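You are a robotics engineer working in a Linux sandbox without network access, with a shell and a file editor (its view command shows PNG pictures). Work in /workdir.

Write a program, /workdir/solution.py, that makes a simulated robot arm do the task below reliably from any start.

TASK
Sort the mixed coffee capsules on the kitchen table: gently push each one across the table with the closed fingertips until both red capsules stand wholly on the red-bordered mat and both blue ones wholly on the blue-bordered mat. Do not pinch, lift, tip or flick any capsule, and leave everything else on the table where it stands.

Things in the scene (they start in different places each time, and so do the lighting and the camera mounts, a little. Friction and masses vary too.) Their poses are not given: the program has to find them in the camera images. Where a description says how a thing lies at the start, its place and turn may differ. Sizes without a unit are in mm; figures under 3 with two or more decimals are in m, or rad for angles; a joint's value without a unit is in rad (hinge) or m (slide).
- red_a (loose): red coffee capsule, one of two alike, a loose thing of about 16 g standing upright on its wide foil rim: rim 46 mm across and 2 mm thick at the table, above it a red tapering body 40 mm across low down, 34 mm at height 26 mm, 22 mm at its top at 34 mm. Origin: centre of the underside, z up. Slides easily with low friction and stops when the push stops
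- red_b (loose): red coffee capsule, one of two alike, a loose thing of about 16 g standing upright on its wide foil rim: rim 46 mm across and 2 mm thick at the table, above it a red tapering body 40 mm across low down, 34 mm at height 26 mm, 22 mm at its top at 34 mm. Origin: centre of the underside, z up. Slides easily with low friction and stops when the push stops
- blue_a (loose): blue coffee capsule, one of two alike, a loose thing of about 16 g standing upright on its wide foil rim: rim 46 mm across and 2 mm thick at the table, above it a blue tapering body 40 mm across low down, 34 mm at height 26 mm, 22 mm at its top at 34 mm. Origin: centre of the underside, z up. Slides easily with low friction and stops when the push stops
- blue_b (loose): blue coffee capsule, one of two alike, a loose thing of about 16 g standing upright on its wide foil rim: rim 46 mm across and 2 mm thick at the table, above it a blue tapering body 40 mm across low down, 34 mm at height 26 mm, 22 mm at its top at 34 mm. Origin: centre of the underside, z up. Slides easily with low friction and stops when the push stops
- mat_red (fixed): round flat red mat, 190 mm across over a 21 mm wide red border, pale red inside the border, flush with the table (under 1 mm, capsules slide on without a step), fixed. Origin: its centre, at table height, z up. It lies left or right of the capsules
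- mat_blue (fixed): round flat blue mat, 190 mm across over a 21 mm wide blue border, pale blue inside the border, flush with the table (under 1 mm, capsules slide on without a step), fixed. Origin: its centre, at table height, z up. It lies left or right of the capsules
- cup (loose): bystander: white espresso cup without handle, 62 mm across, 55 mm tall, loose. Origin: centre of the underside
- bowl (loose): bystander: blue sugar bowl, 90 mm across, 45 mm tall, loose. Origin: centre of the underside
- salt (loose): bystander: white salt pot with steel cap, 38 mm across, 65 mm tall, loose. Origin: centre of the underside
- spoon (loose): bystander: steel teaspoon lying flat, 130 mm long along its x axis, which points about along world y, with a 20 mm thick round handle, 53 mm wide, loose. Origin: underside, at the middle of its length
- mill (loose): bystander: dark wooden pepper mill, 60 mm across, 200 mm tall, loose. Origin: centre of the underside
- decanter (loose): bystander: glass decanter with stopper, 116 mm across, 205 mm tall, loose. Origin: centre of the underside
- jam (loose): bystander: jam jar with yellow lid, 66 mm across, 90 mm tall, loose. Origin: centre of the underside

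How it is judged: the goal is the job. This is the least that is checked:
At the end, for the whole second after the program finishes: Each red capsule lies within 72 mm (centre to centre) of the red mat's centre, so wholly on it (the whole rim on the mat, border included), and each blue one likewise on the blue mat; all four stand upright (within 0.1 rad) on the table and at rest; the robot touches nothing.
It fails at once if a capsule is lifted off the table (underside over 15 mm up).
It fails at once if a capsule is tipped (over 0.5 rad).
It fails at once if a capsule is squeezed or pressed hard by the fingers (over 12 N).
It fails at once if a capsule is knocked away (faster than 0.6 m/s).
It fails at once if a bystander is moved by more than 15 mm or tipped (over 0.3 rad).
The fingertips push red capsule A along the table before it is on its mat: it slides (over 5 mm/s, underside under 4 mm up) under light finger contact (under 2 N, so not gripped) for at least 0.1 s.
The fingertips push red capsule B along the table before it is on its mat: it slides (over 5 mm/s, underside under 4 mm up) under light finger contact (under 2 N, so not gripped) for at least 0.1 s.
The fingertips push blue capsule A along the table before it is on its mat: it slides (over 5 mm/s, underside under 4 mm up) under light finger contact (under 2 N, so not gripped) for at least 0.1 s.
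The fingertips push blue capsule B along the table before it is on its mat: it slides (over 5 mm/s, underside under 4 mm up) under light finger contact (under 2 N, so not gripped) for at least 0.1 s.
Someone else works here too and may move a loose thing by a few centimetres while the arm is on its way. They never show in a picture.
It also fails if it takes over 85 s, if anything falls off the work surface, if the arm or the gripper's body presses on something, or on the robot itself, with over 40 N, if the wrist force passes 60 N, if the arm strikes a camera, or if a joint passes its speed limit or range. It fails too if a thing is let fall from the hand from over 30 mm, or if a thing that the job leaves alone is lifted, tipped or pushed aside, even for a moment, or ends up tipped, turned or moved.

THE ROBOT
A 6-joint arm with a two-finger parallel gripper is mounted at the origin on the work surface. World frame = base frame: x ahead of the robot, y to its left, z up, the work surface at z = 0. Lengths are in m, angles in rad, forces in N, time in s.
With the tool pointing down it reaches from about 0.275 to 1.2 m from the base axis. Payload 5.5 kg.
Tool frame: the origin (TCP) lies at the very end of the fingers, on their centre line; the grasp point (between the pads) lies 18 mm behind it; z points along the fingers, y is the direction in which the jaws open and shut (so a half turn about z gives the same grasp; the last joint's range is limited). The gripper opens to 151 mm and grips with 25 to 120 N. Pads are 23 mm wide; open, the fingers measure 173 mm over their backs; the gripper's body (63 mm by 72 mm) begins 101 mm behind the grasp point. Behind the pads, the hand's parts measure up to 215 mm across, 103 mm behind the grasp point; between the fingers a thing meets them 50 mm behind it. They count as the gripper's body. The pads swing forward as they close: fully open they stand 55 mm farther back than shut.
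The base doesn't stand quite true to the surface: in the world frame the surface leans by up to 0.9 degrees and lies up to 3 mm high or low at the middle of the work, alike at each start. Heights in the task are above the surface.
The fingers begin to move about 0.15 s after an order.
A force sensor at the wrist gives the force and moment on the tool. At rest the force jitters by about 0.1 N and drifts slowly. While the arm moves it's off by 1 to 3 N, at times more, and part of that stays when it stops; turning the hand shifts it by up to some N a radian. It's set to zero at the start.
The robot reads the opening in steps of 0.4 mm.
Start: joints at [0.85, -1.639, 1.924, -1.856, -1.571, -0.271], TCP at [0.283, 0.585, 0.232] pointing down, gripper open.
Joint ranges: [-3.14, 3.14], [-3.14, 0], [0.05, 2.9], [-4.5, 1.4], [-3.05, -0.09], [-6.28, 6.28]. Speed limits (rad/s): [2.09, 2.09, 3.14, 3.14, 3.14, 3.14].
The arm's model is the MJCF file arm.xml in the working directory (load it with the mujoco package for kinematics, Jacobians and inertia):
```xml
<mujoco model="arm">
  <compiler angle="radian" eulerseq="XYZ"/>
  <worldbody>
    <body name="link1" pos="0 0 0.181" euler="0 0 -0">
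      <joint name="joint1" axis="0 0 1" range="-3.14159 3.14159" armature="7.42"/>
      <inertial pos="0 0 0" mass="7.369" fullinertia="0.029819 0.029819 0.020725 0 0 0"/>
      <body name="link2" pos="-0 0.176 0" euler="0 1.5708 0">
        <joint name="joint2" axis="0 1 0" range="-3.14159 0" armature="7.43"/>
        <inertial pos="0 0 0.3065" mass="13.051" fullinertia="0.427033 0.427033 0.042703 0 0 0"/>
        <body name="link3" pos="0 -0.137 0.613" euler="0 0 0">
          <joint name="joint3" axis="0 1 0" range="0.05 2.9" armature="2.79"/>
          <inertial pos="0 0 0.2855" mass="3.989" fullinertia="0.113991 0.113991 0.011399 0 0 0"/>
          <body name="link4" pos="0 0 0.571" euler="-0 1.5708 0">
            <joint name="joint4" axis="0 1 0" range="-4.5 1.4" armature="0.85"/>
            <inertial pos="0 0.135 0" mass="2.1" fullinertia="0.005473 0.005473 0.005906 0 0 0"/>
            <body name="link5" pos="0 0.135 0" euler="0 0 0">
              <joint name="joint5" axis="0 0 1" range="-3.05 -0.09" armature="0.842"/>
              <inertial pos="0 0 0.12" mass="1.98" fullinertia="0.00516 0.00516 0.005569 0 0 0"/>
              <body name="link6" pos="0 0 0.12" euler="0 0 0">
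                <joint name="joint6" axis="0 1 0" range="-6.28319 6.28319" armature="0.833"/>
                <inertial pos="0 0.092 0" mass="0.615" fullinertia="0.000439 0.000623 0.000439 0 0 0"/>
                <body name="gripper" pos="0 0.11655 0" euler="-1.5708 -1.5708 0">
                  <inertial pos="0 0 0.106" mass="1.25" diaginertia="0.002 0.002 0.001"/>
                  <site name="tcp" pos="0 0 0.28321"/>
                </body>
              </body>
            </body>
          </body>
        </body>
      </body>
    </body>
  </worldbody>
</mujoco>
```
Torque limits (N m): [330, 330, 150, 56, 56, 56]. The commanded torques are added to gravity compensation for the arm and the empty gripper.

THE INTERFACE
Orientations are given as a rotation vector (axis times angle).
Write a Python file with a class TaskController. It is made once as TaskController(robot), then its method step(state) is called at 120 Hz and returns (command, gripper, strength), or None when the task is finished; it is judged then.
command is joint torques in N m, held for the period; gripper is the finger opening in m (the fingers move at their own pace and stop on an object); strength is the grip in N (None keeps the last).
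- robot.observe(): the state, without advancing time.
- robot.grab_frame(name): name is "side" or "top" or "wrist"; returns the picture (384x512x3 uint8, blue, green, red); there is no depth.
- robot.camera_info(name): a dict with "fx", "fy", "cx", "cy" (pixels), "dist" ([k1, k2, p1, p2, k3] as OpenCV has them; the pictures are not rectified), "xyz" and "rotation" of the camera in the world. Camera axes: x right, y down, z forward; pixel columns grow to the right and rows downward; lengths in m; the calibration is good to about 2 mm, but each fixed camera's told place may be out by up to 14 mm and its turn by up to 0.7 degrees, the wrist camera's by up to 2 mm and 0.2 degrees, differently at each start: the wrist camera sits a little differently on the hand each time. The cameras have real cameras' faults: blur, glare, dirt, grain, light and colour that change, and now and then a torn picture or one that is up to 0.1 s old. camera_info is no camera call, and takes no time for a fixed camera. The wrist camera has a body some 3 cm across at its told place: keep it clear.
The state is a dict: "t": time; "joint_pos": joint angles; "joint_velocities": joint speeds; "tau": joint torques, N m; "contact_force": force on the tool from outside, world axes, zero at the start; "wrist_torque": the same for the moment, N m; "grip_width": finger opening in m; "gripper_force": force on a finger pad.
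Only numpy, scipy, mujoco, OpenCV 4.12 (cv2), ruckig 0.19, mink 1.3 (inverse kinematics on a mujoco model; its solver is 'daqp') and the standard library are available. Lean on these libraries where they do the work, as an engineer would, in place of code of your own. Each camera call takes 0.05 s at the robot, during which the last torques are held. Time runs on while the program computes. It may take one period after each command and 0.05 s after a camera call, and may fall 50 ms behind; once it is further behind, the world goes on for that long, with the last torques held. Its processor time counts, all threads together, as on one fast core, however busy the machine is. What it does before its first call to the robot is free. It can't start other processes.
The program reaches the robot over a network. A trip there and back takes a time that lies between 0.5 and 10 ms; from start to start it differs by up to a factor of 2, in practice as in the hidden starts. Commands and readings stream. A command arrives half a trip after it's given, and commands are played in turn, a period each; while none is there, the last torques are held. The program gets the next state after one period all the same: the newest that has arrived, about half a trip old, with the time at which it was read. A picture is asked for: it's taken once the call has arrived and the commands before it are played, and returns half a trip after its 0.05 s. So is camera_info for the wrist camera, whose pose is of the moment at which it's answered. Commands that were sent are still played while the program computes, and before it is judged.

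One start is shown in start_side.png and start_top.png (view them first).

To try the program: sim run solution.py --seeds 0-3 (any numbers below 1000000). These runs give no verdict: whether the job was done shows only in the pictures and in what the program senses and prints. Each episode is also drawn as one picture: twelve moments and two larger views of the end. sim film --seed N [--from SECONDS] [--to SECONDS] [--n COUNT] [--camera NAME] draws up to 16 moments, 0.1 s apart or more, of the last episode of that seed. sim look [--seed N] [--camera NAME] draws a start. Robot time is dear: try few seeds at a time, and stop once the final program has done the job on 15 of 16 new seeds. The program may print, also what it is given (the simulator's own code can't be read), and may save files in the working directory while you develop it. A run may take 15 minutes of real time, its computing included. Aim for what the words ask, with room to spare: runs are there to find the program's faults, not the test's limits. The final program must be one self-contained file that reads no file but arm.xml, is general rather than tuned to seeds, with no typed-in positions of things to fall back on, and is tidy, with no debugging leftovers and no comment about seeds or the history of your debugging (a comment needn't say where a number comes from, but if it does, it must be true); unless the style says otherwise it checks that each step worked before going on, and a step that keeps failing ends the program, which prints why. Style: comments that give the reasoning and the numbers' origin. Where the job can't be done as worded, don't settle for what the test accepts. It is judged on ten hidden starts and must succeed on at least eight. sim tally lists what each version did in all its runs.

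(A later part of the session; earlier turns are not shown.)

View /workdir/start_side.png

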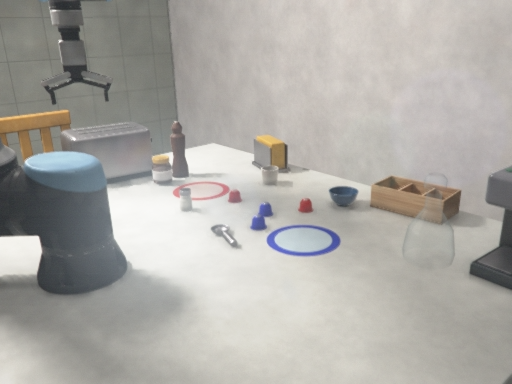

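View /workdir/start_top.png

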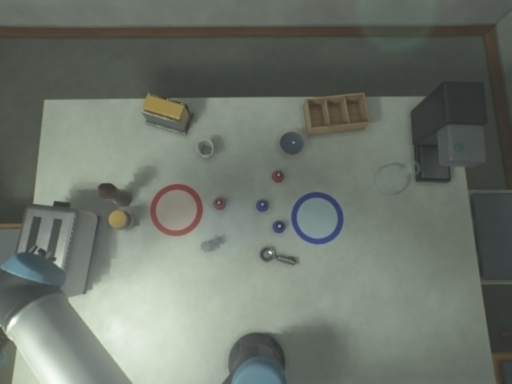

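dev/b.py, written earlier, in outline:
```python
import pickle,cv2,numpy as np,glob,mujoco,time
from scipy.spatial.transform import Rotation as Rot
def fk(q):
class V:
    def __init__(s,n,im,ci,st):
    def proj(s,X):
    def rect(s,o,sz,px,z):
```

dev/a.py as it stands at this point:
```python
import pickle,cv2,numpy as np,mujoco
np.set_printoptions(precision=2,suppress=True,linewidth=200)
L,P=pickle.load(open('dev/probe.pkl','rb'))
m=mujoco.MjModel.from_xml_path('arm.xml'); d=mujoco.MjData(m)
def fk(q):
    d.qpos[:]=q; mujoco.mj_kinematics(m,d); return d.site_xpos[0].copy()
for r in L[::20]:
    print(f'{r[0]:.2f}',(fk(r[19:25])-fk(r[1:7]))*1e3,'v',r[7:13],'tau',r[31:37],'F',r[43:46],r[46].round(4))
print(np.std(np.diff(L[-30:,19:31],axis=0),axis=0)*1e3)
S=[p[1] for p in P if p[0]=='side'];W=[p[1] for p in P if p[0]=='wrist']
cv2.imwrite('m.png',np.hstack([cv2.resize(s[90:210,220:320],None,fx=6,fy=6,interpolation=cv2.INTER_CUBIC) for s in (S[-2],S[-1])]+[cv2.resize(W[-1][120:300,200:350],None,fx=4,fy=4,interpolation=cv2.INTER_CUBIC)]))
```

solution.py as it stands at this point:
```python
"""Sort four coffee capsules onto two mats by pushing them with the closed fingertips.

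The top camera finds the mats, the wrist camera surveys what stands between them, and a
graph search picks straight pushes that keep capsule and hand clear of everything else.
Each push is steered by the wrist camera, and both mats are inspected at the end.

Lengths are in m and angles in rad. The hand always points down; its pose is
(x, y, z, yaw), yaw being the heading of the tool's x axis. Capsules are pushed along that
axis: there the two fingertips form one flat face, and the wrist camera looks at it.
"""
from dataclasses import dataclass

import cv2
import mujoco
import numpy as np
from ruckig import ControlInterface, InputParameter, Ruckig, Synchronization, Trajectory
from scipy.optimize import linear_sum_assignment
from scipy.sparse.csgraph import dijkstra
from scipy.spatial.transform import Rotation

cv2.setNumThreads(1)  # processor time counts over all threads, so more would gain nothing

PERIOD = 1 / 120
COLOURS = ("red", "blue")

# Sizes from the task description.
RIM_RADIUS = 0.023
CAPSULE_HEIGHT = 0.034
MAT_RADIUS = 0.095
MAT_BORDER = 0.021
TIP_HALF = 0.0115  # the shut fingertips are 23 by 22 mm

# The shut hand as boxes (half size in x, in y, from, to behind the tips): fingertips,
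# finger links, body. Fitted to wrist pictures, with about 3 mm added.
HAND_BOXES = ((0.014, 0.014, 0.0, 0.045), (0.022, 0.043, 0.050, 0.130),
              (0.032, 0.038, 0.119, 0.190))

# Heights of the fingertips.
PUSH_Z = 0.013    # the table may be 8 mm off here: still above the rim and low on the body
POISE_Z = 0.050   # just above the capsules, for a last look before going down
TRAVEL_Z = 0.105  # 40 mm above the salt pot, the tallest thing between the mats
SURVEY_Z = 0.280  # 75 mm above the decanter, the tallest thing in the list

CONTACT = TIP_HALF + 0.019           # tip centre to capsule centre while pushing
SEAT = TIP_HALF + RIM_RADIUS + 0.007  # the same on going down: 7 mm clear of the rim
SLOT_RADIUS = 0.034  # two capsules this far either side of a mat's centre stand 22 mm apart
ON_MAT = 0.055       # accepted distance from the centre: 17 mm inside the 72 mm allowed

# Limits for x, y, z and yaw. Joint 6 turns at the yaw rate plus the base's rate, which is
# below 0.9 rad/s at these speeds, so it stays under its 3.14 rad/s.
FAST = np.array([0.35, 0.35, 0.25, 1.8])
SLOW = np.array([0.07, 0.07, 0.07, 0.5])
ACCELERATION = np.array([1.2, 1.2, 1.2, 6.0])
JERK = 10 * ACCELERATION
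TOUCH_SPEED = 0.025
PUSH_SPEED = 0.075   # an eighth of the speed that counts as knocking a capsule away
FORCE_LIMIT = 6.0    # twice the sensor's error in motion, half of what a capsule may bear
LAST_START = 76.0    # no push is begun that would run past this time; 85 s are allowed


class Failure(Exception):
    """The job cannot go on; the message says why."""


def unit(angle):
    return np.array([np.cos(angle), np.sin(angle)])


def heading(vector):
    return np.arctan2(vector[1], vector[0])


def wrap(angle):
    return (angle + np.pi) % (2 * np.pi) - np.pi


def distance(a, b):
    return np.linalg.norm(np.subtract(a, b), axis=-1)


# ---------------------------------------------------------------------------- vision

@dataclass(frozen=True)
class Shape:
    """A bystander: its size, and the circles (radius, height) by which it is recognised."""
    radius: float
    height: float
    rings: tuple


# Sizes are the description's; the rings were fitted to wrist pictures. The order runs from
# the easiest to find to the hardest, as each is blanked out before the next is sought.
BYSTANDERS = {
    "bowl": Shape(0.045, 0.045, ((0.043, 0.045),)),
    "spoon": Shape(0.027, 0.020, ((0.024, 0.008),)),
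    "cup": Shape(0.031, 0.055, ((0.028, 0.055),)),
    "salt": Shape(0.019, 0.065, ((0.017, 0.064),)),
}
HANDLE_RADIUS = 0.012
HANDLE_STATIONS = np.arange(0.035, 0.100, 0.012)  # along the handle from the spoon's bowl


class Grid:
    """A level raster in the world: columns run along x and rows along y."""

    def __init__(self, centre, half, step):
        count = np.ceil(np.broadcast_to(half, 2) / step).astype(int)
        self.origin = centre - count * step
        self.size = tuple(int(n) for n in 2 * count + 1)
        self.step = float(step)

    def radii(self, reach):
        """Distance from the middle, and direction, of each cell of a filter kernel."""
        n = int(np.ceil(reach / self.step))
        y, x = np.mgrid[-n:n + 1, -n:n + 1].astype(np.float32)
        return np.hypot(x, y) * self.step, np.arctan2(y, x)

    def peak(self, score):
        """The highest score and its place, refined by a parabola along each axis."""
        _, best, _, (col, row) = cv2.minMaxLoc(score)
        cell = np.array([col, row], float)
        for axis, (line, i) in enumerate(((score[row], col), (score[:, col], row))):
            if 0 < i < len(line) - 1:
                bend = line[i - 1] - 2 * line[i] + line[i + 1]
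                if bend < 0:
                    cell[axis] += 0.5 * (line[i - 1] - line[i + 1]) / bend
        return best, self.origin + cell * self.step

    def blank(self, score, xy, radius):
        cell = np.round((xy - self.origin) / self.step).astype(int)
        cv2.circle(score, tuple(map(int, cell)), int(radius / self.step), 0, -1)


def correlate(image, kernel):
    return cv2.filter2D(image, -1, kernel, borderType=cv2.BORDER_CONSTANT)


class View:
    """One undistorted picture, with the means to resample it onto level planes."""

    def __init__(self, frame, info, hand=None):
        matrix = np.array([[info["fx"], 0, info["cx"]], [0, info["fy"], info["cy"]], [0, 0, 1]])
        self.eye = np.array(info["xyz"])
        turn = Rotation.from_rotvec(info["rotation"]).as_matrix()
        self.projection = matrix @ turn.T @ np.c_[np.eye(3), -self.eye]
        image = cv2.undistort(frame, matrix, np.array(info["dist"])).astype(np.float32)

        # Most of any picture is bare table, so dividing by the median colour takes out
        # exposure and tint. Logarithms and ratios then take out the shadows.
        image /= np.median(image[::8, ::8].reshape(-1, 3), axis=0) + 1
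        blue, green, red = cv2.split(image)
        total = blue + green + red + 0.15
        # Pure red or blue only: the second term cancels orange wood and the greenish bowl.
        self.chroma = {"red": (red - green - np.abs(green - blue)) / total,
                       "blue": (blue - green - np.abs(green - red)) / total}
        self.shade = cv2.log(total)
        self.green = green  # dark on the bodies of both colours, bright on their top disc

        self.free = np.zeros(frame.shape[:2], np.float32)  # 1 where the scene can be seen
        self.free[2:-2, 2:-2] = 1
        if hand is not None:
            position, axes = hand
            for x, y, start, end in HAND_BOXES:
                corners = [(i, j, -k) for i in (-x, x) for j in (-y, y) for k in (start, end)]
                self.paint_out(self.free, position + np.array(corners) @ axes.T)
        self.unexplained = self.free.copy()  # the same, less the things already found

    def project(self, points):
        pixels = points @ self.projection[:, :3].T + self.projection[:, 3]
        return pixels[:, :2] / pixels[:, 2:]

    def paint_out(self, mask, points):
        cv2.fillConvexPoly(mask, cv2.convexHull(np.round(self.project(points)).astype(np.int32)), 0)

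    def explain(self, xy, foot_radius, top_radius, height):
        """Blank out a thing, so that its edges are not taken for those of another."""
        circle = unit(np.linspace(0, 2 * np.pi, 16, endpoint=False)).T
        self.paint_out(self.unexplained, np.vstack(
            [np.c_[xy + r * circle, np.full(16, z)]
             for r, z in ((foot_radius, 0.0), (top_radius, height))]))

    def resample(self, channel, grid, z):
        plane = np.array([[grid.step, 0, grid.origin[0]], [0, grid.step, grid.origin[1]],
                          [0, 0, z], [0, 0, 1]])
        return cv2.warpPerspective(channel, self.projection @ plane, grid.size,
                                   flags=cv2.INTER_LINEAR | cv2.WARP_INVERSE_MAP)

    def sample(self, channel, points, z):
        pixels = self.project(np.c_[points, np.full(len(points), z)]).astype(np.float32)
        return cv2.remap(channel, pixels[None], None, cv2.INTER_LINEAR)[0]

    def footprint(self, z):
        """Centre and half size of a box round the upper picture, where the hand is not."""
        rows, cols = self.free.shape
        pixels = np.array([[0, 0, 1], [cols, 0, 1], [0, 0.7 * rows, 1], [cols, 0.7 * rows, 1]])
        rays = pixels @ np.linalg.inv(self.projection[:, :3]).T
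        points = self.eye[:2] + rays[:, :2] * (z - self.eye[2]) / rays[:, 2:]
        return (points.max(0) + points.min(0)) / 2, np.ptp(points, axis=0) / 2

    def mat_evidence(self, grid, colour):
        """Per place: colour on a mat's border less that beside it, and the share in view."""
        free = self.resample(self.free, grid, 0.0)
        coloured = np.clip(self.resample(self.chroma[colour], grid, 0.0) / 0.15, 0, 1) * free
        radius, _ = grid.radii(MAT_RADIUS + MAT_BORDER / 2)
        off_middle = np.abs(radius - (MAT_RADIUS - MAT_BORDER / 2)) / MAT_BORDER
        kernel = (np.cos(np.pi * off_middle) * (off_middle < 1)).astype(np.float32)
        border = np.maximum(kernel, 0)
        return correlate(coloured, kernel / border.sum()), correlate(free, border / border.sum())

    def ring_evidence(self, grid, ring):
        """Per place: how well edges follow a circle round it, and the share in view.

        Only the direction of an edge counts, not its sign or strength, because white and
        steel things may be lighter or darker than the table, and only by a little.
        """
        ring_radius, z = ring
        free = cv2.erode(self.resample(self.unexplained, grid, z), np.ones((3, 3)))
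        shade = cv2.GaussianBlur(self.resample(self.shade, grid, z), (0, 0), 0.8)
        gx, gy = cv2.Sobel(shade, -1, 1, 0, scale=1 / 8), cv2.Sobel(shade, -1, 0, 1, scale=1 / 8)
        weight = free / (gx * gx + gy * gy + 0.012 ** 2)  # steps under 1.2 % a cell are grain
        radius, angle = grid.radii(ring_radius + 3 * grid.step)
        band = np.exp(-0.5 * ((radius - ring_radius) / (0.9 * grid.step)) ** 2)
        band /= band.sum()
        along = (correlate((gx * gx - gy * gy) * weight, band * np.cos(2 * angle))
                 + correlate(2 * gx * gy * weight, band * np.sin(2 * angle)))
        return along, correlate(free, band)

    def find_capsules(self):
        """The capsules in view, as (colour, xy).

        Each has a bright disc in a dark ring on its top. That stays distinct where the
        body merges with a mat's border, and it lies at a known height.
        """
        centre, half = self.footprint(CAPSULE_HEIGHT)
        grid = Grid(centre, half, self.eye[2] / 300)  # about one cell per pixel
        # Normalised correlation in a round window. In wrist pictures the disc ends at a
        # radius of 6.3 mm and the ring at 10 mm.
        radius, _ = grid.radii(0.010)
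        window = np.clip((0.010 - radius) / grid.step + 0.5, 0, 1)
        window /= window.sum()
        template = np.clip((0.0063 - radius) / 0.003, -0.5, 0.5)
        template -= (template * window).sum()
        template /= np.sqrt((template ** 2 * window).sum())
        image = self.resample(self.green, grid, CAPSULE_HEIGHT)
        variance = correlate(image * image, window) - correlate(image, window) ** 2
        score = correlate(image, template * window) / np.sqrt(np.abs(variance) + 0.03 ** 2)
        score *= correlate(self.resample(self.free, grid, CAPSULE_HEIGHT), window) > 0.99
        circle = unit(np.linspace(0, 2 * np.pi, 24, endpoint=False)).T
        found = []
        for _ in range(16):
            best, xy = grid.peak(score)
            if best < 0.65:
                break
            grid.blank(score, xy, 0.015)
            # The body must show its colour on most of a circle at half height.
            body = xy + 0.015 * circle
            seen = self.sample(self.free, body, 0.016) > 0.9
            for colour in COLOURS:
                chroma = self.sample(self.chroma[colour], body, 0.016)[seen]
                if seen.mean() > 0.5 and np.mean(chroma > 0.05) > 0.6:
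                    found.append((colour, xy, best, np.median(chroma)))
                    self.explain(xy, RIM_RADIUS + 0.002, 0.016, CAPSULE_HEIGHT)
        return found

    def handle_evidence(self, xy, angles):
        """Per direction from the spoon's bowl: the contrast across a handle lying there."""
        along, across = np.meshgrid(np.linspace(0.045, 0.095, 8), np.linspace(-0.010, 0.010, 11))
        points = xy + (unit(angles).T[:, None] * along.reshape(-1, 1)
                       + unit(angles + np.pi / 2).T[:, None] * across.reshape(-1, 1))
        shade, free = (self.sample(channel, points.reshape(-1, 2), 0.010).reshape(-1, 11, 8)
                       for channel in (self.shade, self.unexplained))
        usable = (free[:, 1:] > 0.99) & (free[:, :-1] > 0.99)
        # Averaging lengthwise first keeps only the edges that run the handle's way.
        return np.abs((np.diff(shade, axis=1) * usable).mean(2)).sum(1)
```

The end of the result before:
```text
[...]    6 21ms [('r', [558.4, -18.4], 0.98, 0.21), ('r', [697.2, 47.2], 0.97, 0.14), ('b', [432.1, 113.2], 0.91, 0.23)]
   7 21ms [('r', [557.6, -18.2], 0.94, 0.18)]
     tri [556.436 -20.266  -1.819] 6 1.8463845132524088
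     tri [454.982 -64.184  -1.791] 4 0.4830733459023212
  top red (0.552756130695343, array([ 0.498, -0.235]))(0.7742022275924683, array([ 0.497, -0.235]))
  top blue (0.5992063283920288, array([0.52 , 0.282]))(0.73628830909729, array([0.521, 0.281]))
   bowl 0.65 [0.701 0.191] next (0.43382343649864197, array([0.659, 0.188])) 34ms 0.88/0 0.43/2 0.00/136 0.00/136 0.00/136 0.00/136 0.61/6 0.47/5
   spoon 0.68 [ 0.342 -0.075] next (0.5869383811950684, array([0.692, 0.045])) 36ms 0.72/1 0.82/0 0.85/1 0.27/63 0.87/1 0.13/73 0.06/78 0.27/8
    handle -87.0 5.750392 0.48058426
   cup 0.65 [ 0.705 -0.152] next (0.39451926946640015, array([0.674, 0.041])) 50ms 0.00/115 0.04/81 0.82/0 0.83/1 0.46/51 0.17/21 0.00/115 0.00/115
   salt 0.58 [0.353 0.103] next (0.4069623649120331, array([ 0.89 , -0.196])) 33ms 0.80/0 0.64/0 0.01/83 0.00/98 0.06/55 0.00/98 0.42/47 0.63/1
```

```bash
cd /workdir; cat > dev/f.py <<'E'
import sys; sys.path[:0]=['dev','.']
from b import *
import solution as s
def views(f):
    return [s.View(im,ci,fk(st['joint_pos']) if n=='wrist' else None) for n,im,ci,st in pickle.load(open(f,'rb'))]
F=sorted(glob.glob('dev/s*.pkl'));rows=[]
for i,k,n,p in [(0,2,'cup',(.752,.167)),(0,4,'bowl',(.75,-.132)),(3,7,'salt',(.383,.12)),(2,1,'salt',(.355,.129)),(4,5,'cup',(.72,-.151))]:
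    v=views(F[i])[k]; v.find_capsules(); sh=s.BYSTANDERS[n]; g=s.Grid(np.array(p),.1,.0015); a,b=v.ring_evidence(g,sh.rings[0]); print(g.peak(a))
    rows.append(np.vstack([v.resample(v.green,g,sh.height)*128,v.resample(v.unexplained,g,sh.height)*255,a*255]))
cv2.imwrite('m.png',cv2.resize(np.clip(np.hstack(rows),0,255).astype(np.uint8),None,fx=2,fy=2))
E
python dev/f.py
```

View /workdir/m.png

```text
(0.627548098564148, array([0.727, 0.12 ]))
(0.6052499413490295, array([ 0.731, -0.182]))
(0.45689857006073, array([0.432, 0.093]))
(0.6026867032051086, array([0.355, 0.129]))
(0.3834303319454193, array([ 0.67 , -0.127]))
```

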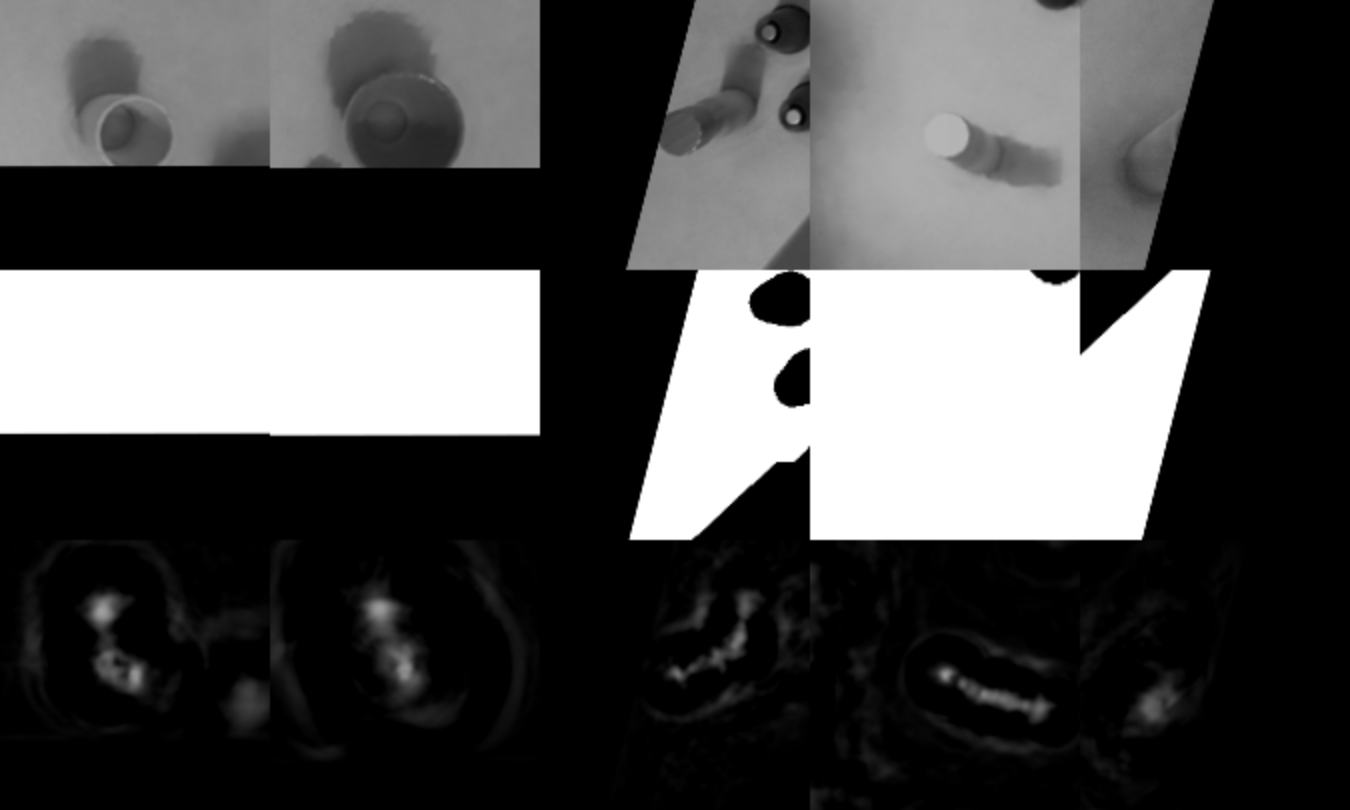

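```bash
cd /workdir; python - <<'E'
s=open('solution.py').read()
s=s.replace("""        score *= correlate(self.resample(self.free, grid, CAPSULE_HEIGHT), window) > 0.99
""","""        score *= self.resample(self.free, grid, CAPSULE_HEIGHT)
""")
s=s.replace("""            # The body must show its colour on most of a circle at half height.
""","""            if not self.sees(xy):
                continue
            # The body must show its colour on most of a circle at half height.
""")
s=s.replace("""        circle = unit(np.linspace(0, 2 * np.pi, 24, endpoint=False)).T
""","").replace("""        circle = unit(np.linspace(0, 2 * np.pi, 16, endpoint=False)).T
""","").replace("* circle, np.full(16, z)","* CIRCLE, np.full(len(CIRCLE), z)").replace("0.015 * circle","0.015 * CIRCLE")
s=s.replace("""                    found.append((colour, xy, best, np.median(chroma)))
                    self.explain(xy, RIM_RADIUS + 0.002, 0.016, CAPSULE_HEIGHT)
""","""                    found.append(Capsule(colour, xy))
""").replace("The capsules in view, as (colour, xy).","The capsules in view.").replace("if best < 0.65:","if best < 0.72:  # capsules score 0.8 to 0.98")
s=s.replace("""    def find_capsules(self):""","""    def sees(self, xy):
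        \"\"\"Whether the whole top of a capsule standing at xy would be in view.\"\"\"
        return self.sample(self.free, xy + 0.010 * CIRCLE, CAPSULE_HEIGHT).min() > 0.5

    def find_capsules(self):""")
s=s.replace("""def distance(a, b):
    return np.linalg.norm(np.subtract(a, b), axis=-1)
""","""def distance(a, b):
    return np.linalg.norm(np.subtract(a, b), axis=-1)


CIRCLE = unit(np.linspace(0, 2 * np.pi, 24, endpoint=False)).T
""")
a=s.index('@dataclass(frozen=True)'); b=s.index('HANDLE_RADIUS =')
s=s[:a]+'''@dataclass(eq=False)
class Capsule:
    colour: str
    xy: np.ndarray
    sightings: int = 1
    mishaps: int = 0  # pushes that had to be given up


@dataclass(frozen=True)
class Shape:
    """A bystander: its size, and the circle (radius, height) by which it is recognised."""
    radius: float
    height: float
    ring: tuple


# The bystanders that stand between the mats. Sizes are the description's; the rings were
# fitted to wrist pictures. The order runs from the easiest to find to the hardest, as each
# is blanked out before the next is sought. Mill, jam and decanter stand beyond the mats,
# where the hand never comes down.
BYSTANDERS = {
    "bowl": Shape(0.045, 0.045, (0.043, 0.045)),
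    "spoon": Shape(0.027, 0.020, (0.024, 0.008)),
    "cup": Shape(0.031, 0.055, (0.028, 0.053)),
    "salt": Shape(0.019, 0.065, (0.017, 0.063)),
}
'''+s[b:]
s+='''

class Scene:
    """What is known about the table."""

    def __init__(self, mats):
        self.mats = mats      # colour: xy
        self.capsules = []
        self.bystanders = {}  # name: xy
        self.handle = None    # direction of the spoon's handle

    def middle(self):
        return (self.mats["red"] + self.mats["blue"]) / 2

    def off_centre(self, capsule):
        return distance(capsule.xy, self.mats[capsule.colour])

    def unsorted(self):
        return [c for c in self.capsules if self.off_centre(c) > ON_MAT]

    def update_capsules(self, found):
        """Match sightings to the known capsules; return those seen, and the unmatched."""
        cost = np.ones((len(self.capsules), len(found)))
        for i, known in enumerate(self.capsules):
            for j, new in enumerate(found):
                gap = distance(known.xy, new.xy)
                if known.colour == new.colour and gap < 0.06:  # may have been moved some cm
                    cost[i, j] = gap
        seen, unmatched = [], list(found)
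        for i, j in zip(*linear_sum_assignment(cost)):
            if cost[i, j] < 1:
                self.capsules[i].xy = found[j].xy
                self.capsules[i].sightings += 1
                seen.append(self.capsules[i])
                unmatched.remove(found[j])
        return seen, unmatched

    def discs(self, name):
        """A bystander as upright cylinders (x, y, radius, height)."""
        shape, xy = BYSTANDERS[name], self.bystanders[name]
        discs = [(*xy, shape.radius, shape.height)]
        if name == "spoon":
            discs += [(*(xy + station * unit(self.handle)), HANDLE_RADIUS, shape.height)
                      for station in HANDLE_STATIONS]
        return discs

    def obstacles(self, capsule):
        """Everything but this capsule, as cylinders (x, y, radius, height).

        Bystanders are drawn 4 mm larger: they are located less well, and brushing one
        spoils the job, whereas a brushed capsule is merely somewhere else.
        """
        others = [(*c.xy, RIM_RADIUS, CAPSULE_HEIGHT) for c in self.capsules if c is not capsule]
        bystanders = np.array([d for name in self.bystanders for d in self.discs(name)])
        return np.vstack([others, bystanders + (0, 0, 0.004, 0)])

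    def blank_capsules(self, view):
        for capsule in self.capsules:
            view.explain(capsule.xy, RIM_RADIUS + 0.004, 0.018, CAPSULE_HEIGHT)

    def missing_bystander(self, view):
        """The name of a bystander whose place is in plain view and empty, if there is one."""
        self.blank_capsules(view)
        for name, xy in self.bystanders.items():
            ring = BYSTANDERS[name].ring
            grid = Grid(xy, ring[0] + 0.015, 0.0015)
            score, share = view.ring_evidence(grid, ring)
            near = (slice(len(score) // 2 - 5, len(score) // 2 + 6),) * 2  # within 8 mm
            if share[near].min() > 0.9 and score[near].max() < 0.3:
                return name
        return None


# -------------------------------------------------------------------------- planning

def clearance(starts, ends, obstacles):
    """The least room left to any obstacle by straight pushes from starts to ends (n, 2).

    Three things sweep the table: the capsule, the fingertips from their seat behind it,
    and, for things tall enough to meet them, the finger links either side of the tips.
    """
    length = distance(starts, ends)[:, None]
    ux, uy = ((ends - starts) / (length + 1e-9)).T[:, :, None]
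    x, y, radius, height = obstacles.T
    dx, dy = x - starts[:, :1], y - starts[:, 1:]
    along, across = dx * ux + dy * uy, np.abs(dy * ux - dx * uy)

    # A capsule that starts close beside something may always be pushed away from it.
    capsule = np.hypot(along - np.clip(along, 0, length), across) - RIM_RADIUS
    capsule[along <= 0] = np.inf

    def box(half_length, half_width):
        behind, ahead = -SEAT - half_length, length - CONTACT + half_length
        return np.hypot(along - np.clip(along, behind, ahead), np.maximum(across - half_width, 0))

    links_x, links_y, links_z, _ = HAND_BOXES[1]
    links = np.where(height > links_z, box(links_x, links_y), np.inf)
    return (np.minimum(np.minimum(capsule, box(TIP_HALF, TIP_HALF)), links) - radius).min(1)


def plan_route(scene, capsule, least_room):
    """The cheapest chain of straight pushes onto the mat: (cost, end of the first push).

    Costs are in seconds: 5 to seat the fingers, the time of the push itself, and up to 12
    for passing things closer than 22 mm, so that a detour is preferred to a near miss.
    """
    mat = scene.mats[capsule.colour]
    slots = mat + SLOT_RADIUS * CIRCLE[::2]
    slot_cost = np.zeros(len(slots))
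    partner = next(c for c in scene.capsules if c.colour == capsule.colour and c is not capsule)
    if partner in scene.unsorted():  # leave the partner the near side of the mat
        slot_cost = 4 * (1 - CIRCLE[::2] @ unit(heading(mat - partner.xy)))

    # Turning points lie in a band between the mats, or a short way from the capsule.
    span = scene.mats["red"] - scene.mats["blue"]
    side = unit(heading(span) + np.pi / 2)
    band = [scene.middle() + a * span + b * side
            for a in np.linspace(-0.4, 0.4, 11) for b in np.linspace(-0.14, 0.14, 8)]
    nodes = np.vstack([capsule.xy, capsule.xy + 0.045 * CIRCLE, band, slots])

    i, j = np.nonzero(~np.eye(len(nodes), dtype=bool))
    room = clearance(nodes[i], nodes[j], scene.obstacles(capsule))
    length = distance(nodes[i], nodes[j])
    cost = 5 + length / PUSH_SPEED + 12 * np.clip(1 - room / 0.022, 0, 1) ** 2
    seats = nodes[i] - SEAT * (nodes[j] - nodes[i]) / (length[:, None] + 1e-9)
    inside = np.abs((seats - scene.middle()) @ unit(heading(span))) < np.linalg.norm(span) / 2 + 0.12
    graph = np.zeros((len(nodes), len(nodes)))  # zero stands for no edge
    graph[i, j] = cost * ((room > least_room) & (length > 0.015) & inside)
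    totals, previous = dijkstra(graph, indices=0, return_predecessors=True)

    totals = totals[-len(slots):] + slot_cost
    node = len(nodes) - len(slots) + totals.argmin()
    while previous[node] > 0:
        node = previous[node]
    return totals.min(), nodes[node]


# ---------------------------------------------------------------------------- motion

class Arm:
    """Jerk-limited hand motions, followed by computed-torque control in task space.

    Methods that take time are generators: they yield one torque per control period.
    """

    BANDWIDTH = 20.0  # rad/s; a delay of 20 ms then costs under 0.8 rad of phase

    def __init__(self):
        self.model = mujoco.MjModel.from_xml_path("arm.xml")
        self.model.opt.gravity[:] = 0  # the robot compensates gravity itself
        self.data = mujoco.MjData(self.model)
        self.generator = Ruckig(4)
        self.trajectory = None
        self.integral = np.zeros(6)
        self.time = self.began = 0.0

    def sense(self, state):
        self.time = state["t"]
        self.force = np.array(state["contact_force"])
        self.grip_width = state["grip_width"]
        self.data.qpos[:] = state["joint_pos"]
        self.data.qvel[:] = state["joint_velocities"]
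        mujoco.mj_forward(self.model, self.data)
        self.position = self.data.site_xpos[0].copy()
        self.axes = self.data.site_xmat[0].reshape(3, 3).copy()

    def reference(self):
        """The wanted pose, velocity and acceleration at this moment."""
        if self.trajectory is None:
            return np.r_[self.position, heading(self.axes[:, 0])], np.zeros(4), np.zeros(4)
        return tuple(np.array(v) for v in self.trajectory.at_time(self.time - self.began))

    @property
    def pose(self):
        return self.reference()[0]

    def torque(self):
        pose, velocity, acceleration = self.reference()
        c, s = unit(pose[3])
        wanted = np.array([[c, s, 0], [s, -c, 0], [0, 0, -1]])
        error = np.r_[pose[:3] - self.position,
                      Rotation.from_matrix(wanted @ self.axes.T).as_rotvec()]
        self.integral += error * PERIOD

        jacobian, jacobian_rate = np.zeros((6, 6)), np.zeros((6, 6))
        mujoco.mj_jacSite(self.model, self.data, jacobian[:3], jacobian[3:], 0)
        mujoco.mj_jacDot(self.model, self.data, jacobian_rate[:3], jacobian_rate[3:],
                         self.position, self.model.site_bodyid[0])
        w, speeds = self.BANDWIDTH, self.data.qvel
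        twist, twist_rate = (np.r_[v[:3], 0, 0, v[3]] for v in (velocity, acceleration))
        command = (twist_rate + 2 * w * (twist - jacobian @ speeds) + w ** 2 * error
                   + 0.2 * w ** 3 * self.integral)
        torque = np.zeros(6)
        mujoco.mj_mulM(self.model, self.data, torque,
                       np.linalg.solve(jacobian, command - jacobian_rate @ speeds))
        return torque + self.data.qfrc_bias

    def begin(self, pose=None, velocity=None, limits=FAST):
        """Head for a pose along a straight line, or else take up a steady velocity."""
        request = InputParameter(4)
        (request.current_position, request.current_velocity,
         request.current_acceleration) = (v.tolist() for v in self.reference())
        request.max_velocity = limits.tolist()
        request.max_acceleration = ACCELERATION.tolist()
        request.max_jerk = JERK.tolist()
        request.synchronization = Synchronization.Phase
        if pose is None:
            request.control_interface = ControlInterface.Velocity
            request.target_velocity = list(velocity)
        else:
            request.target_position = list(pose)
        trajectory = Trajectory(4)
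        self.generator.calculate(request, trajectory)
        self.trajectory, self.began = trajectory, self.time

    def run(self, duration, guarded=False):
        """Carry on for a while. If guarded, return False as soon as the hand meets force."""
        end, before = self.time + duration, self.force
        strain = np.zeros(3)
        while self.time < end:
            yield self.torque()
            strain += 0.5 * (self.force - before - strain)
            if guarded and np.linalg.norm(strain) > FORCE_LIMIT:
                return False
        return True

    def stop(self):
        self.begin(velocity=np.zeros(4))
        yield from self.run(self.trajectory.duration)

    def move(self, xy=None, z=None, yaw=None, limits=FAST, guarded=False):
        """Go to a pose; what is not given stays. Return False if stopped by force."""
        pose = self.pose
        if xy is not None:
            pose[:2] = xy
        if z is not None:
            pose[2] = z
        if yaw is not None:
            # The short way round, unless joint 6 (base angle less yaw) would near its end.
            pose[3] += wrap(yaw - pose[3])
            if abs(pose[3]) > 4.5:
                pose[3] = wrap(pose[3])
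        self.begin(pose, limits=limits)
        if not (yield from self.run(self.trajectory.duration, guarded)):
            return False
        if distance(self.position, pose[:3]) > 0.01:
            raise Failure("the arm does not follow its path")
        return True


# -------------------------------------------------------------------------- the task

class TaskController:
    def __init__(self, robot):
        self.robot = robot
        self.arm = Arm()
        self.scene = None
        self.job = self.sort_capsules()

    def step(self, state):
        self.arm.sense(state)
        try:
            return next(self.job), 0.0, 25.0  # fingers shut throughout, at the least grip
        except StopIteration:
            return None
        except Failure as failure:
            print(f"Stopped at {self.arm.time:.1f} s: {failure}")
            self.job = self.withdraw()
            return self.step(state)

    def sort_capsules(self):
        yield from self.arm.move(z=SURVEY_Z + 0.01)  # the tips advance as the fingers shut
        yield from self.find_mats()
        yield from self.survey()
        if self.arm.grip_width > 0.003:
            raise Failure("the fingers did not shut")
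        while True:
            if not self.scene.unsorted():
                if (yield from self.inspect()):
                    break
                continue
            capsule, goal = yield from self.choose_push()
            if not (yield from self.push(capsule, goal)):
                capsule.mishaps += 1
                if capsule.mishaps > 4:
                    raise Failure(f"five tries to push a {capsule.colour} capsule failed")
        offsets = ", ".join(f"{c.colour} {1000 * self.scene.off_centre(c):.0f}"
                            for c in self.scene.capsules)
        print(f"Sorted at {self.arm.time:.1f} s; mm from the mats' centres: {offsets}")

    def withdraw(self):
        """Leave the table without touching anything."""
        yield from self.arm.stop()
        pose = self.arm.pose
        self.arm.begin(np.r_[pose[:2], max(pose[2], TRAVEL_Z), pose[3]])
        yield from self.arm.run(self.arm.trajectory.duration)

    # Looking

    def pause(self):
        """Serve the arm between pieces of computing, none of which takes over 50 ms."""
        yield from self.arm.run(0.05)

    def grab(self, camera="wrist"):
        frame = self.robot.grab_frame(camera)
        info = self.robot.camera_info(camera)
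        self.arm.sense(self.robot.observe())
        hand = (self.arm.position, self.arm.axes) if camera == "wrist" else None
        return View(frame, info, hand)

    def look(self):
        """Take a wrist picture at rest; return it and the known capsules seen in it."""
        yield from self.arm.run(0.11)  # a picture may be 0.1 s old
        view = self.grab()
        seen, _ = self.scene.update_capsules(view.find_capsules())
        yield from self.pause()
        return view, seen

    def look_for(self, capsules):
        """Look until all these capsules are seen, as a single picture may be spoilt."""
        wanted = set(capsules)
        for _ in range(3):
            view, seen = yield from self.look()
            wanted -= set(seen)
            if not wanted:
                return view
        return None

    def find_mats(self):
        """Place the mats with the top camera: good to 2 cm, enough to aim the survey."""
        for _ in range(5):
            view = self.grab("top")
            grid = Grid(*view.footprint(0.0), 0.006)
            peaks = {colour: grid.peak(view.mat_evidence(grid, colour)[0]) for colour in COLOURS}
            yield from self.pause()
            if all(score > 0.35 for score, _ in peaks.values()):
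                self.scene = Scene({colour: xy for colour, (_, xy) in peaks.items()})
                return
        raise Failure("the top camera does not show both mats")

    def survey(self):
        """Find everything afresh from a row of wrist pictures taken from mat to mat."""
        for attempt in range(3):
            if self.arm.time > LAST_START:
                break
            yield from self.arm.move(z=max(self.arm.pose[2], SURVEY_Z))
            # The camera looks to the left of the hand, so the row is set to the right. It
            # shifts on each attempt, to get different glare and different blind spots.
            stations = [self.scene.middle() + (0.045 + 0.03 * attempt, y - 0.02 * attempt)
                        for y in np.linspace(0.17, -0.27, 5)]
            if self.arm.pose[1] < self.scene.middle()[1]:
                stations.reverse()
            former, self.scene.capsules, views = self.scene.capsules, [], []
            for xy in stations:
                yield from self.arm.move(xy, SURVEY_Z, np.pi / 2)
                yield from self.arm.run(0.11)
                views.append(self.grab())
                self.scene.capsules += self.scene.update_capsules(views[-1].find_capsules())[1]
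                yield from self.pause()
            if self.keep_two_of_each(former) and (yield from self.place_the_rest(views)):
                return
        raise Failure("the survey does not show the mats, four capsules and the bystanders")

    def keep_two_of_each(self, former):
        """Keep the capsules seen most often, and carry over their record of mishaps."""
        kept = []
        for colour in COLOURS:
            found = [c for c in self.scene.capsules if c.colour == colour]
            kept += sorted(found, key=lambda c: -c.sightings)[:2]
        for capsule in kept:
            capsule.mishaps = max((c.mishaps for c in former
                                   if distance(c.xy, capsule.xy) < RIM_RADIUS), default=0)
        self.scene.capsules = kept
        return len(kept) == 4

    def vote(self, views, grid, evidence):
        """The place best supported by all views together, and its score.

        A shadow can pass for a thing's top in one view, but only the top itself stays in
        one place at that height. The 0.5 marks down places that were barely in view.
        """
        total, share = 0.0, 0.5
        for view in views:
            score, seen = evidence(view)
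            total, share = total + score, share + seen
            yield from self.arm.run(0.02)
        return grid.peak(total / share)

    def place_the_rest(self, views):
        scene = self.scene
        for colour in COLOURS:
            grid = Grid(scene.mats[colour], MAT_RADIUS + 0.05, 0.003)
            score, xy = yield from self.vote(views, grid, lambda v: v.mat_evidence(grid, colour))
            if score < 0.4:
                return False
            scene.mats[colour] = xy
        for view in views:
            scene.blank_capsules(view)
        grid = Grid(scene.middle(), (0.34, 0.28), 0.0015)
        for name, shape in BYSTANDERS.items():
            score, xy = yield from self.vote(views, grid,
                                             lambda v: v.ring_evidence(grid, shape.ring))
            if score < 0.38:
                return False
            scene.bystanders[name] = xy
            if name == "spoon":
                angles = np.linspace(-np.pi, np.pi, 120, endpoint=False)
                scene.handle = angles[sum(v.handle_evidence(xy, angles) for v in views).argmax()]
            for view in views:
                for x, y, radius, height in scene.discs(name):
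                    view.explain(np.array([x, y]), radius + 0.003, radius + 0.003, height)
        return True

    def inspect(self):
        """Look at both mats again, as someone may have moved a capsule meanwhile."""
        scene, arm = self.scene, self.arm
        for colour in sorted(COLOURS, key=lambda c: distance(scene.mats[c], arm.pose[:2])):
            # From 70 mm short of the centre, the hand hides none of the mat.
            yield from arm.move(scene.mats[colour] - 0.07 * unit(arm.pose[3]), SURVEY_Z)
            if not (yield from self.look_for(c for c in scene.capsules if c.colour == colour)):
                yield from self.survey()
                break
        return not scene.unsorted()

    # Pushing

    def choose_push(self):
        """The first push of the capsule that is easiest to bring home.

        Each capsule that leaves makes room for the harder ones. Narrow gaps are
        considered only when no capsule has a way with 5 mm to spare.
        """
        for least_room in (0.005, 0.001):
            options = []
            for capsule in self.scene.unsorted():
                cost, goal = plan_route(self.scene, capsule, least_room)
                cost += distance(capsule.xy, self.arm.pose[:2]) / FAST[0] + capsule.mishaps
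                options.append((cost, capsule, goal))
                yield from self.pause()
            cost, capsule, goal = min(options, key=lambda option: option[0])
            if np.isfinite(cost):
                if self.arm.time + 5 + distance(capsule.xy, goal) / PUSH_SPEED > LAST_START + 4:
                    raise Failure("there is no time for another push")
                return capsule, goal
        raise Failure("no capsule can be pushed without touching something else")

    def room(self, capsule, goal):
        return clearance(capsule.xy[None], goal[None], self.scene.obstacles(capsule))[0]

    def push(self, capsule, goal):
        """Push a capsule straight to the goal. Return whether it is seen to be there."""
        arm = self.arm
        if not (yield from self.approach(capsule, goal)):
            return False
        pushed = ((yield from arm.move(z=PUSH_Z, limits=SLOW, guarded=True))
                  and (yield from self.steer(capsule, goal)))
        if pushed:  # back off, or the rising finger would rub on the capsule
            yield from arm.move(arm.pose[:2] - (SEAT - CONTACT) * unit(arm.pose[3]))
        yield from arm.move(z=TRAVEL_Z)
        if not (yield from self.look_for([capsule])):
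            yield from self.survey()
            return False
        return distance(capsule.xy, goal) < 0.015

    def approach(self, capsule, goal):
        """Bring the tips over the seat behind the capsule, checking that the plan holds."""
        arm = self.arm
        planned, room = capsule.xy, self.room(capsule, goal)

        def plan_holds():
            return (distance(capsule.xy, planned) < 0.010
                    and self.room(capsule, goal) > min(room - 0.004, 0.010))

        def seat(back=0.0):
            yaw = heading(goal - capsule.xy)
            return {"xy": capsule.xy - (SEAT + back) * unit(yaw), "yaw": yaw}

        # From a little further back the camera sees the seat as well as the way ahead.
        yield from arm.move(z=TRAVEL_Z + 0.015, **seat(0.025))
        view = yield from self.look_for([capsule])
        if view is None or self.scene.missing_bystander(view):
            view = yield from self.look_for([capsule])
            if view is None or self.scene.missing_bystander(view):
                yield from self.survey()
                return False
        if not plan_holds():
            return False
        yield from arm.move(z=TRAVEL_Z - 0.015, **seat())
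        if ((yield from arm.move(z=POISE_Z, guarded=True))
                and (yield from self.look_for([capsule])) and plan_holds()):
            yield from arm.move(**seat())
            return True
        yield from arm.move(z=TRAVEL_Z)
        return False

    def steer(self, capsule, goal):
        """Push along the line to the goal, watching the capsule some six times a second.

        A round thing moves along the normal of the flat face that pushes it. So the face
        is turned to aim back at the line, and slid sideways to stay centred on the
        capsule. The capsule moves with the hand, so a picture's age hardly matters.
        Return False if the hand met force, and so should only go straight up.
        """
        arm = self.arm
        start, course = capsule.xy, arm.pose[3]
        along, across = unit(course), unit(course + np.pi / 2)
        arm.begin(velocity=np.r_[TOUCH_SPEED * along, 0, 0])
        unhindered = yield from arm.run((SEAT - CONTACT) / TOUCH_SPEED, guarded=True)
        doubts = 0
        while unhindered and doubts < 3:
            yaw = arm.pose[3]
            ahead, left = unit(yaw), unit(yaw + np.pi / 2)
            view = self.grab()
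            capsule.xy = arm.position[:2] + CONTACT * ahead
            seen, _ = self.scene.update_capsules(view.find_capsules())
            offset = capsule.xy - arm.position[:2]
            remaining = (goal - arm.position[:2]) @ along - CONTACT
            if remaining < 0.002:
                break
            trusted = (capsule in seen and abs(offset @ left) < 0.008
                       and abs(offset @ ahead - CONTACT) < 0.010)
            blocked = remaining > 0.015 and self.room(capsule, goal) < -0.003
            doubts = 0 if trusted and not blocked else doubts + 1
            turn = slide = 0.0
            if trusted:
                # Aim at the line 60 mm on. Gains of 2.5/s suit the 0.17 s between pictures.
                aim = course - np.clip((capsule.xy - start) @ across / 0.06, -0.25, 0.25)
                turn = 2.5 * (aim - yaw)
                slide = 2.5 * (offset @ left) - turn * CONTACT
            speed = TOUCH_SPEED if doubts else np.clip(2.5 * remaining, TOUCH_SPEED, PUSH_SPEED)
            arm.begin(velocity=np.r_[speed * ahead + slide * left, 0, turn])
            unhindered = yield from arm.run(0.11, guarded=True)
        yield from arm.stop()
        return unhindered
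'''
open('solution.py','w').write(s)
E
cat > mk.py <<'E'
# builds dbg.py: solution.py plus logging and picture dumps
s=open('solution.py').read()
s+='''
import pickle,time as _t
np.set_printoptions(precision=3,suppress=True,linewidth=200)
_T=TaskController
class TaskController(_T):
    def __init__(s,r):
        super().__init__(r); s.D=[]; s.emax=0; s.elow=0; s.cpu=[]
        class R:
            observe=staticmethod(r.observe)
            def grab_frame(_,n): s.fr=r.grab_frame(n); return s.fr
            def camera_info(_,n): s.ci=r.camera_info(n); return s.ci
        s.robot=R(); s.ph='' ; s.tr=[]
    def grab(s,camera='wrist'):
        v=super().grab(camera); s.D.append((camera,s.fr,s.ci,(s.arm.position,s.arm.axes),s.arm.time,s.ph)); return v
    def step(s,st):
        t=_t.process_time(); r=super().step(st); s.cpu.append(_t.process_time()-t)
        e=distance(s.arm.pose[:3],s.arm.position); s.emax=max(s.emax,e)
        if s.arm.position[2]<.06: s.elow=max(s.elow,e)
        if r is None:
            print('track err %.1f low %.1f mm cpu max %.0f'%(s.emax*1e3,s.elow*1e3,max(s.cpu)*1e3))
            pickle.dump(s.D,open('dev/r_%s.pkl'%('%.0f_%.0f'%tuple(s.D[0][2]['xyz'][:2]*1e4)),'wb')); print('dump','%.0f_%.0f'%tuple(s.D[0][2]['xyz'][:2]*1e4))
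        return r
    def survey(s):
        s.ph='survey'; s.sc=[]; yield from super().survey(); s.ph='look'
        print('%.1f survey'%s.arm.time,np.array(s.sc),[(c.colour[0],c.xy,c.sightings) for c in s.scene.capsules].__repr__().replace('array',''))
    def vote(s,*a):
        r=yield from super().vote(*a); s.sc.append(r[0]); return r
    def push(s,c,g):
        t=s.arm.time; p=c.xy; rm=s.room(c,g); s.info=''; r=yield from super().push(c,g)
        print('%.1f-%.1f'%(t,s.arm.time),c.colour,p,'->',g,'room %.0f'%(rm*1e3),'OK' if r else 'NOT DONE','err %.0f'%(distance(c.xy,g)*1e3),s.info); return r
    def steer(s,c,g):
        s.ph='steer'; L=[]; u=s.scene.update_capsules; st=c.xy; n=unit(s.arm.pose[3]+np.pi/2)
        def up(f):
            r=u(f); o=c.xy-s.arm.position[:2]; y=s.arm.pose[3]; L.append((c in r[0],o@unit(y),o@unit(y+np.pi/2),(c.xy-st)@n,s.room(c,g) if distance(c.xy,g)>.015 else 1)); return r
        s.scene.update_capsules=up
        r=yield from super().steer(c,g)
        del s.scene.update_capsules; s.ph='look'; L=np.array(L)*1e3
        if len(L): s.info='| n %d miss %d ahead %.1f..%.1f left %.1f..%.1f cross %.1f..%.1f room %.0f %s'%(len(L),(L[:,0]==0).sum(),*[f(L[:,k]) for k in(1,2,3) for f in(min,max)],L[:,4].min(),'' if r else 'FORCE')
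        return r
'''
open('dbg.py','w').write(s)
E
python mk.py; sim run dbg.py --seeds 1
```

```text
seed 1: ran (43.79 s, 0.05 s of it while the program computed)
  peaks (forces smoothed over 0.04 s; joint_speed as a share of its limit): {'wrist_N': 2.82, 'joint_speed': 0.56}
  printed:
    6.9 survey [0.664 0.718 0.726 0.706 0.712 0.581] [('r', ([0.419, 0.056]), 3), ('r', ([ 0.639, -0.047]), 2), ('b', ([ 0.518, -0.057]), 3), ('b', ([ 0.467, -0.005]), 2)]
    7.1-13.5 red [ 0.639 -0.047] -> [ 0.513 -0.293] room 58 NOT DONE err 257 | n 4 miss 3 ahead 30.5..31.9 left -0.0..-0.0 cross -0.1..0.1 room 56 
    13.8-18.7 red [ 0.635 -0.068] -> [ 0.513 -0.293] room 58 NOT DONE err 232 | n 4 miss 3 ahead 30.5..31.7 left -0.0..0.2 cross -0.0..0.3 room 58 
    18.9-23.9 red [ 0.625 -0.089] -> [ 0.513 -0.293] room 60 NOT DONE err 208 | n 4 miss 3 ahead 30.5..31.8 left 0.0..0.2 cross 0.0..0.3 room 60 
    24.1-30.6 blue [ 0.473 -0.004] -> [0.528 0.315] room 17 NOT DONE err 301 | n 4 miss 3 ahead 30.5..32.0 left -0.0..0.0 cross 0.0..0.2 room 12 
    30.8-37.4 red [ 0.609 -0.111] -> [ 0.513 -0.293] room 70 NOT DONE err 184 | n 4 miss 3 ahead 30.5..31.8 left -0.0..0.1 cross -0.1..0.2 room 64 
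    37.5-42.5 red [ 0.605 -0.133] -> [ 0.513 -0.293] room 62 NOT DONE err 160 | n 4 miss 3 ahead 30.5..31.9 left -0.0..0.1 cross -0.1..0.2 room 62 
    Stopped at 42.5 s: five tries to push a red capsule failed
    track err 0.6 low 0.6 mm cpu max 75
    dump 3277_133
seed 1 drawn, picture: /workdir/pics/film_9_1.png
1 run
```

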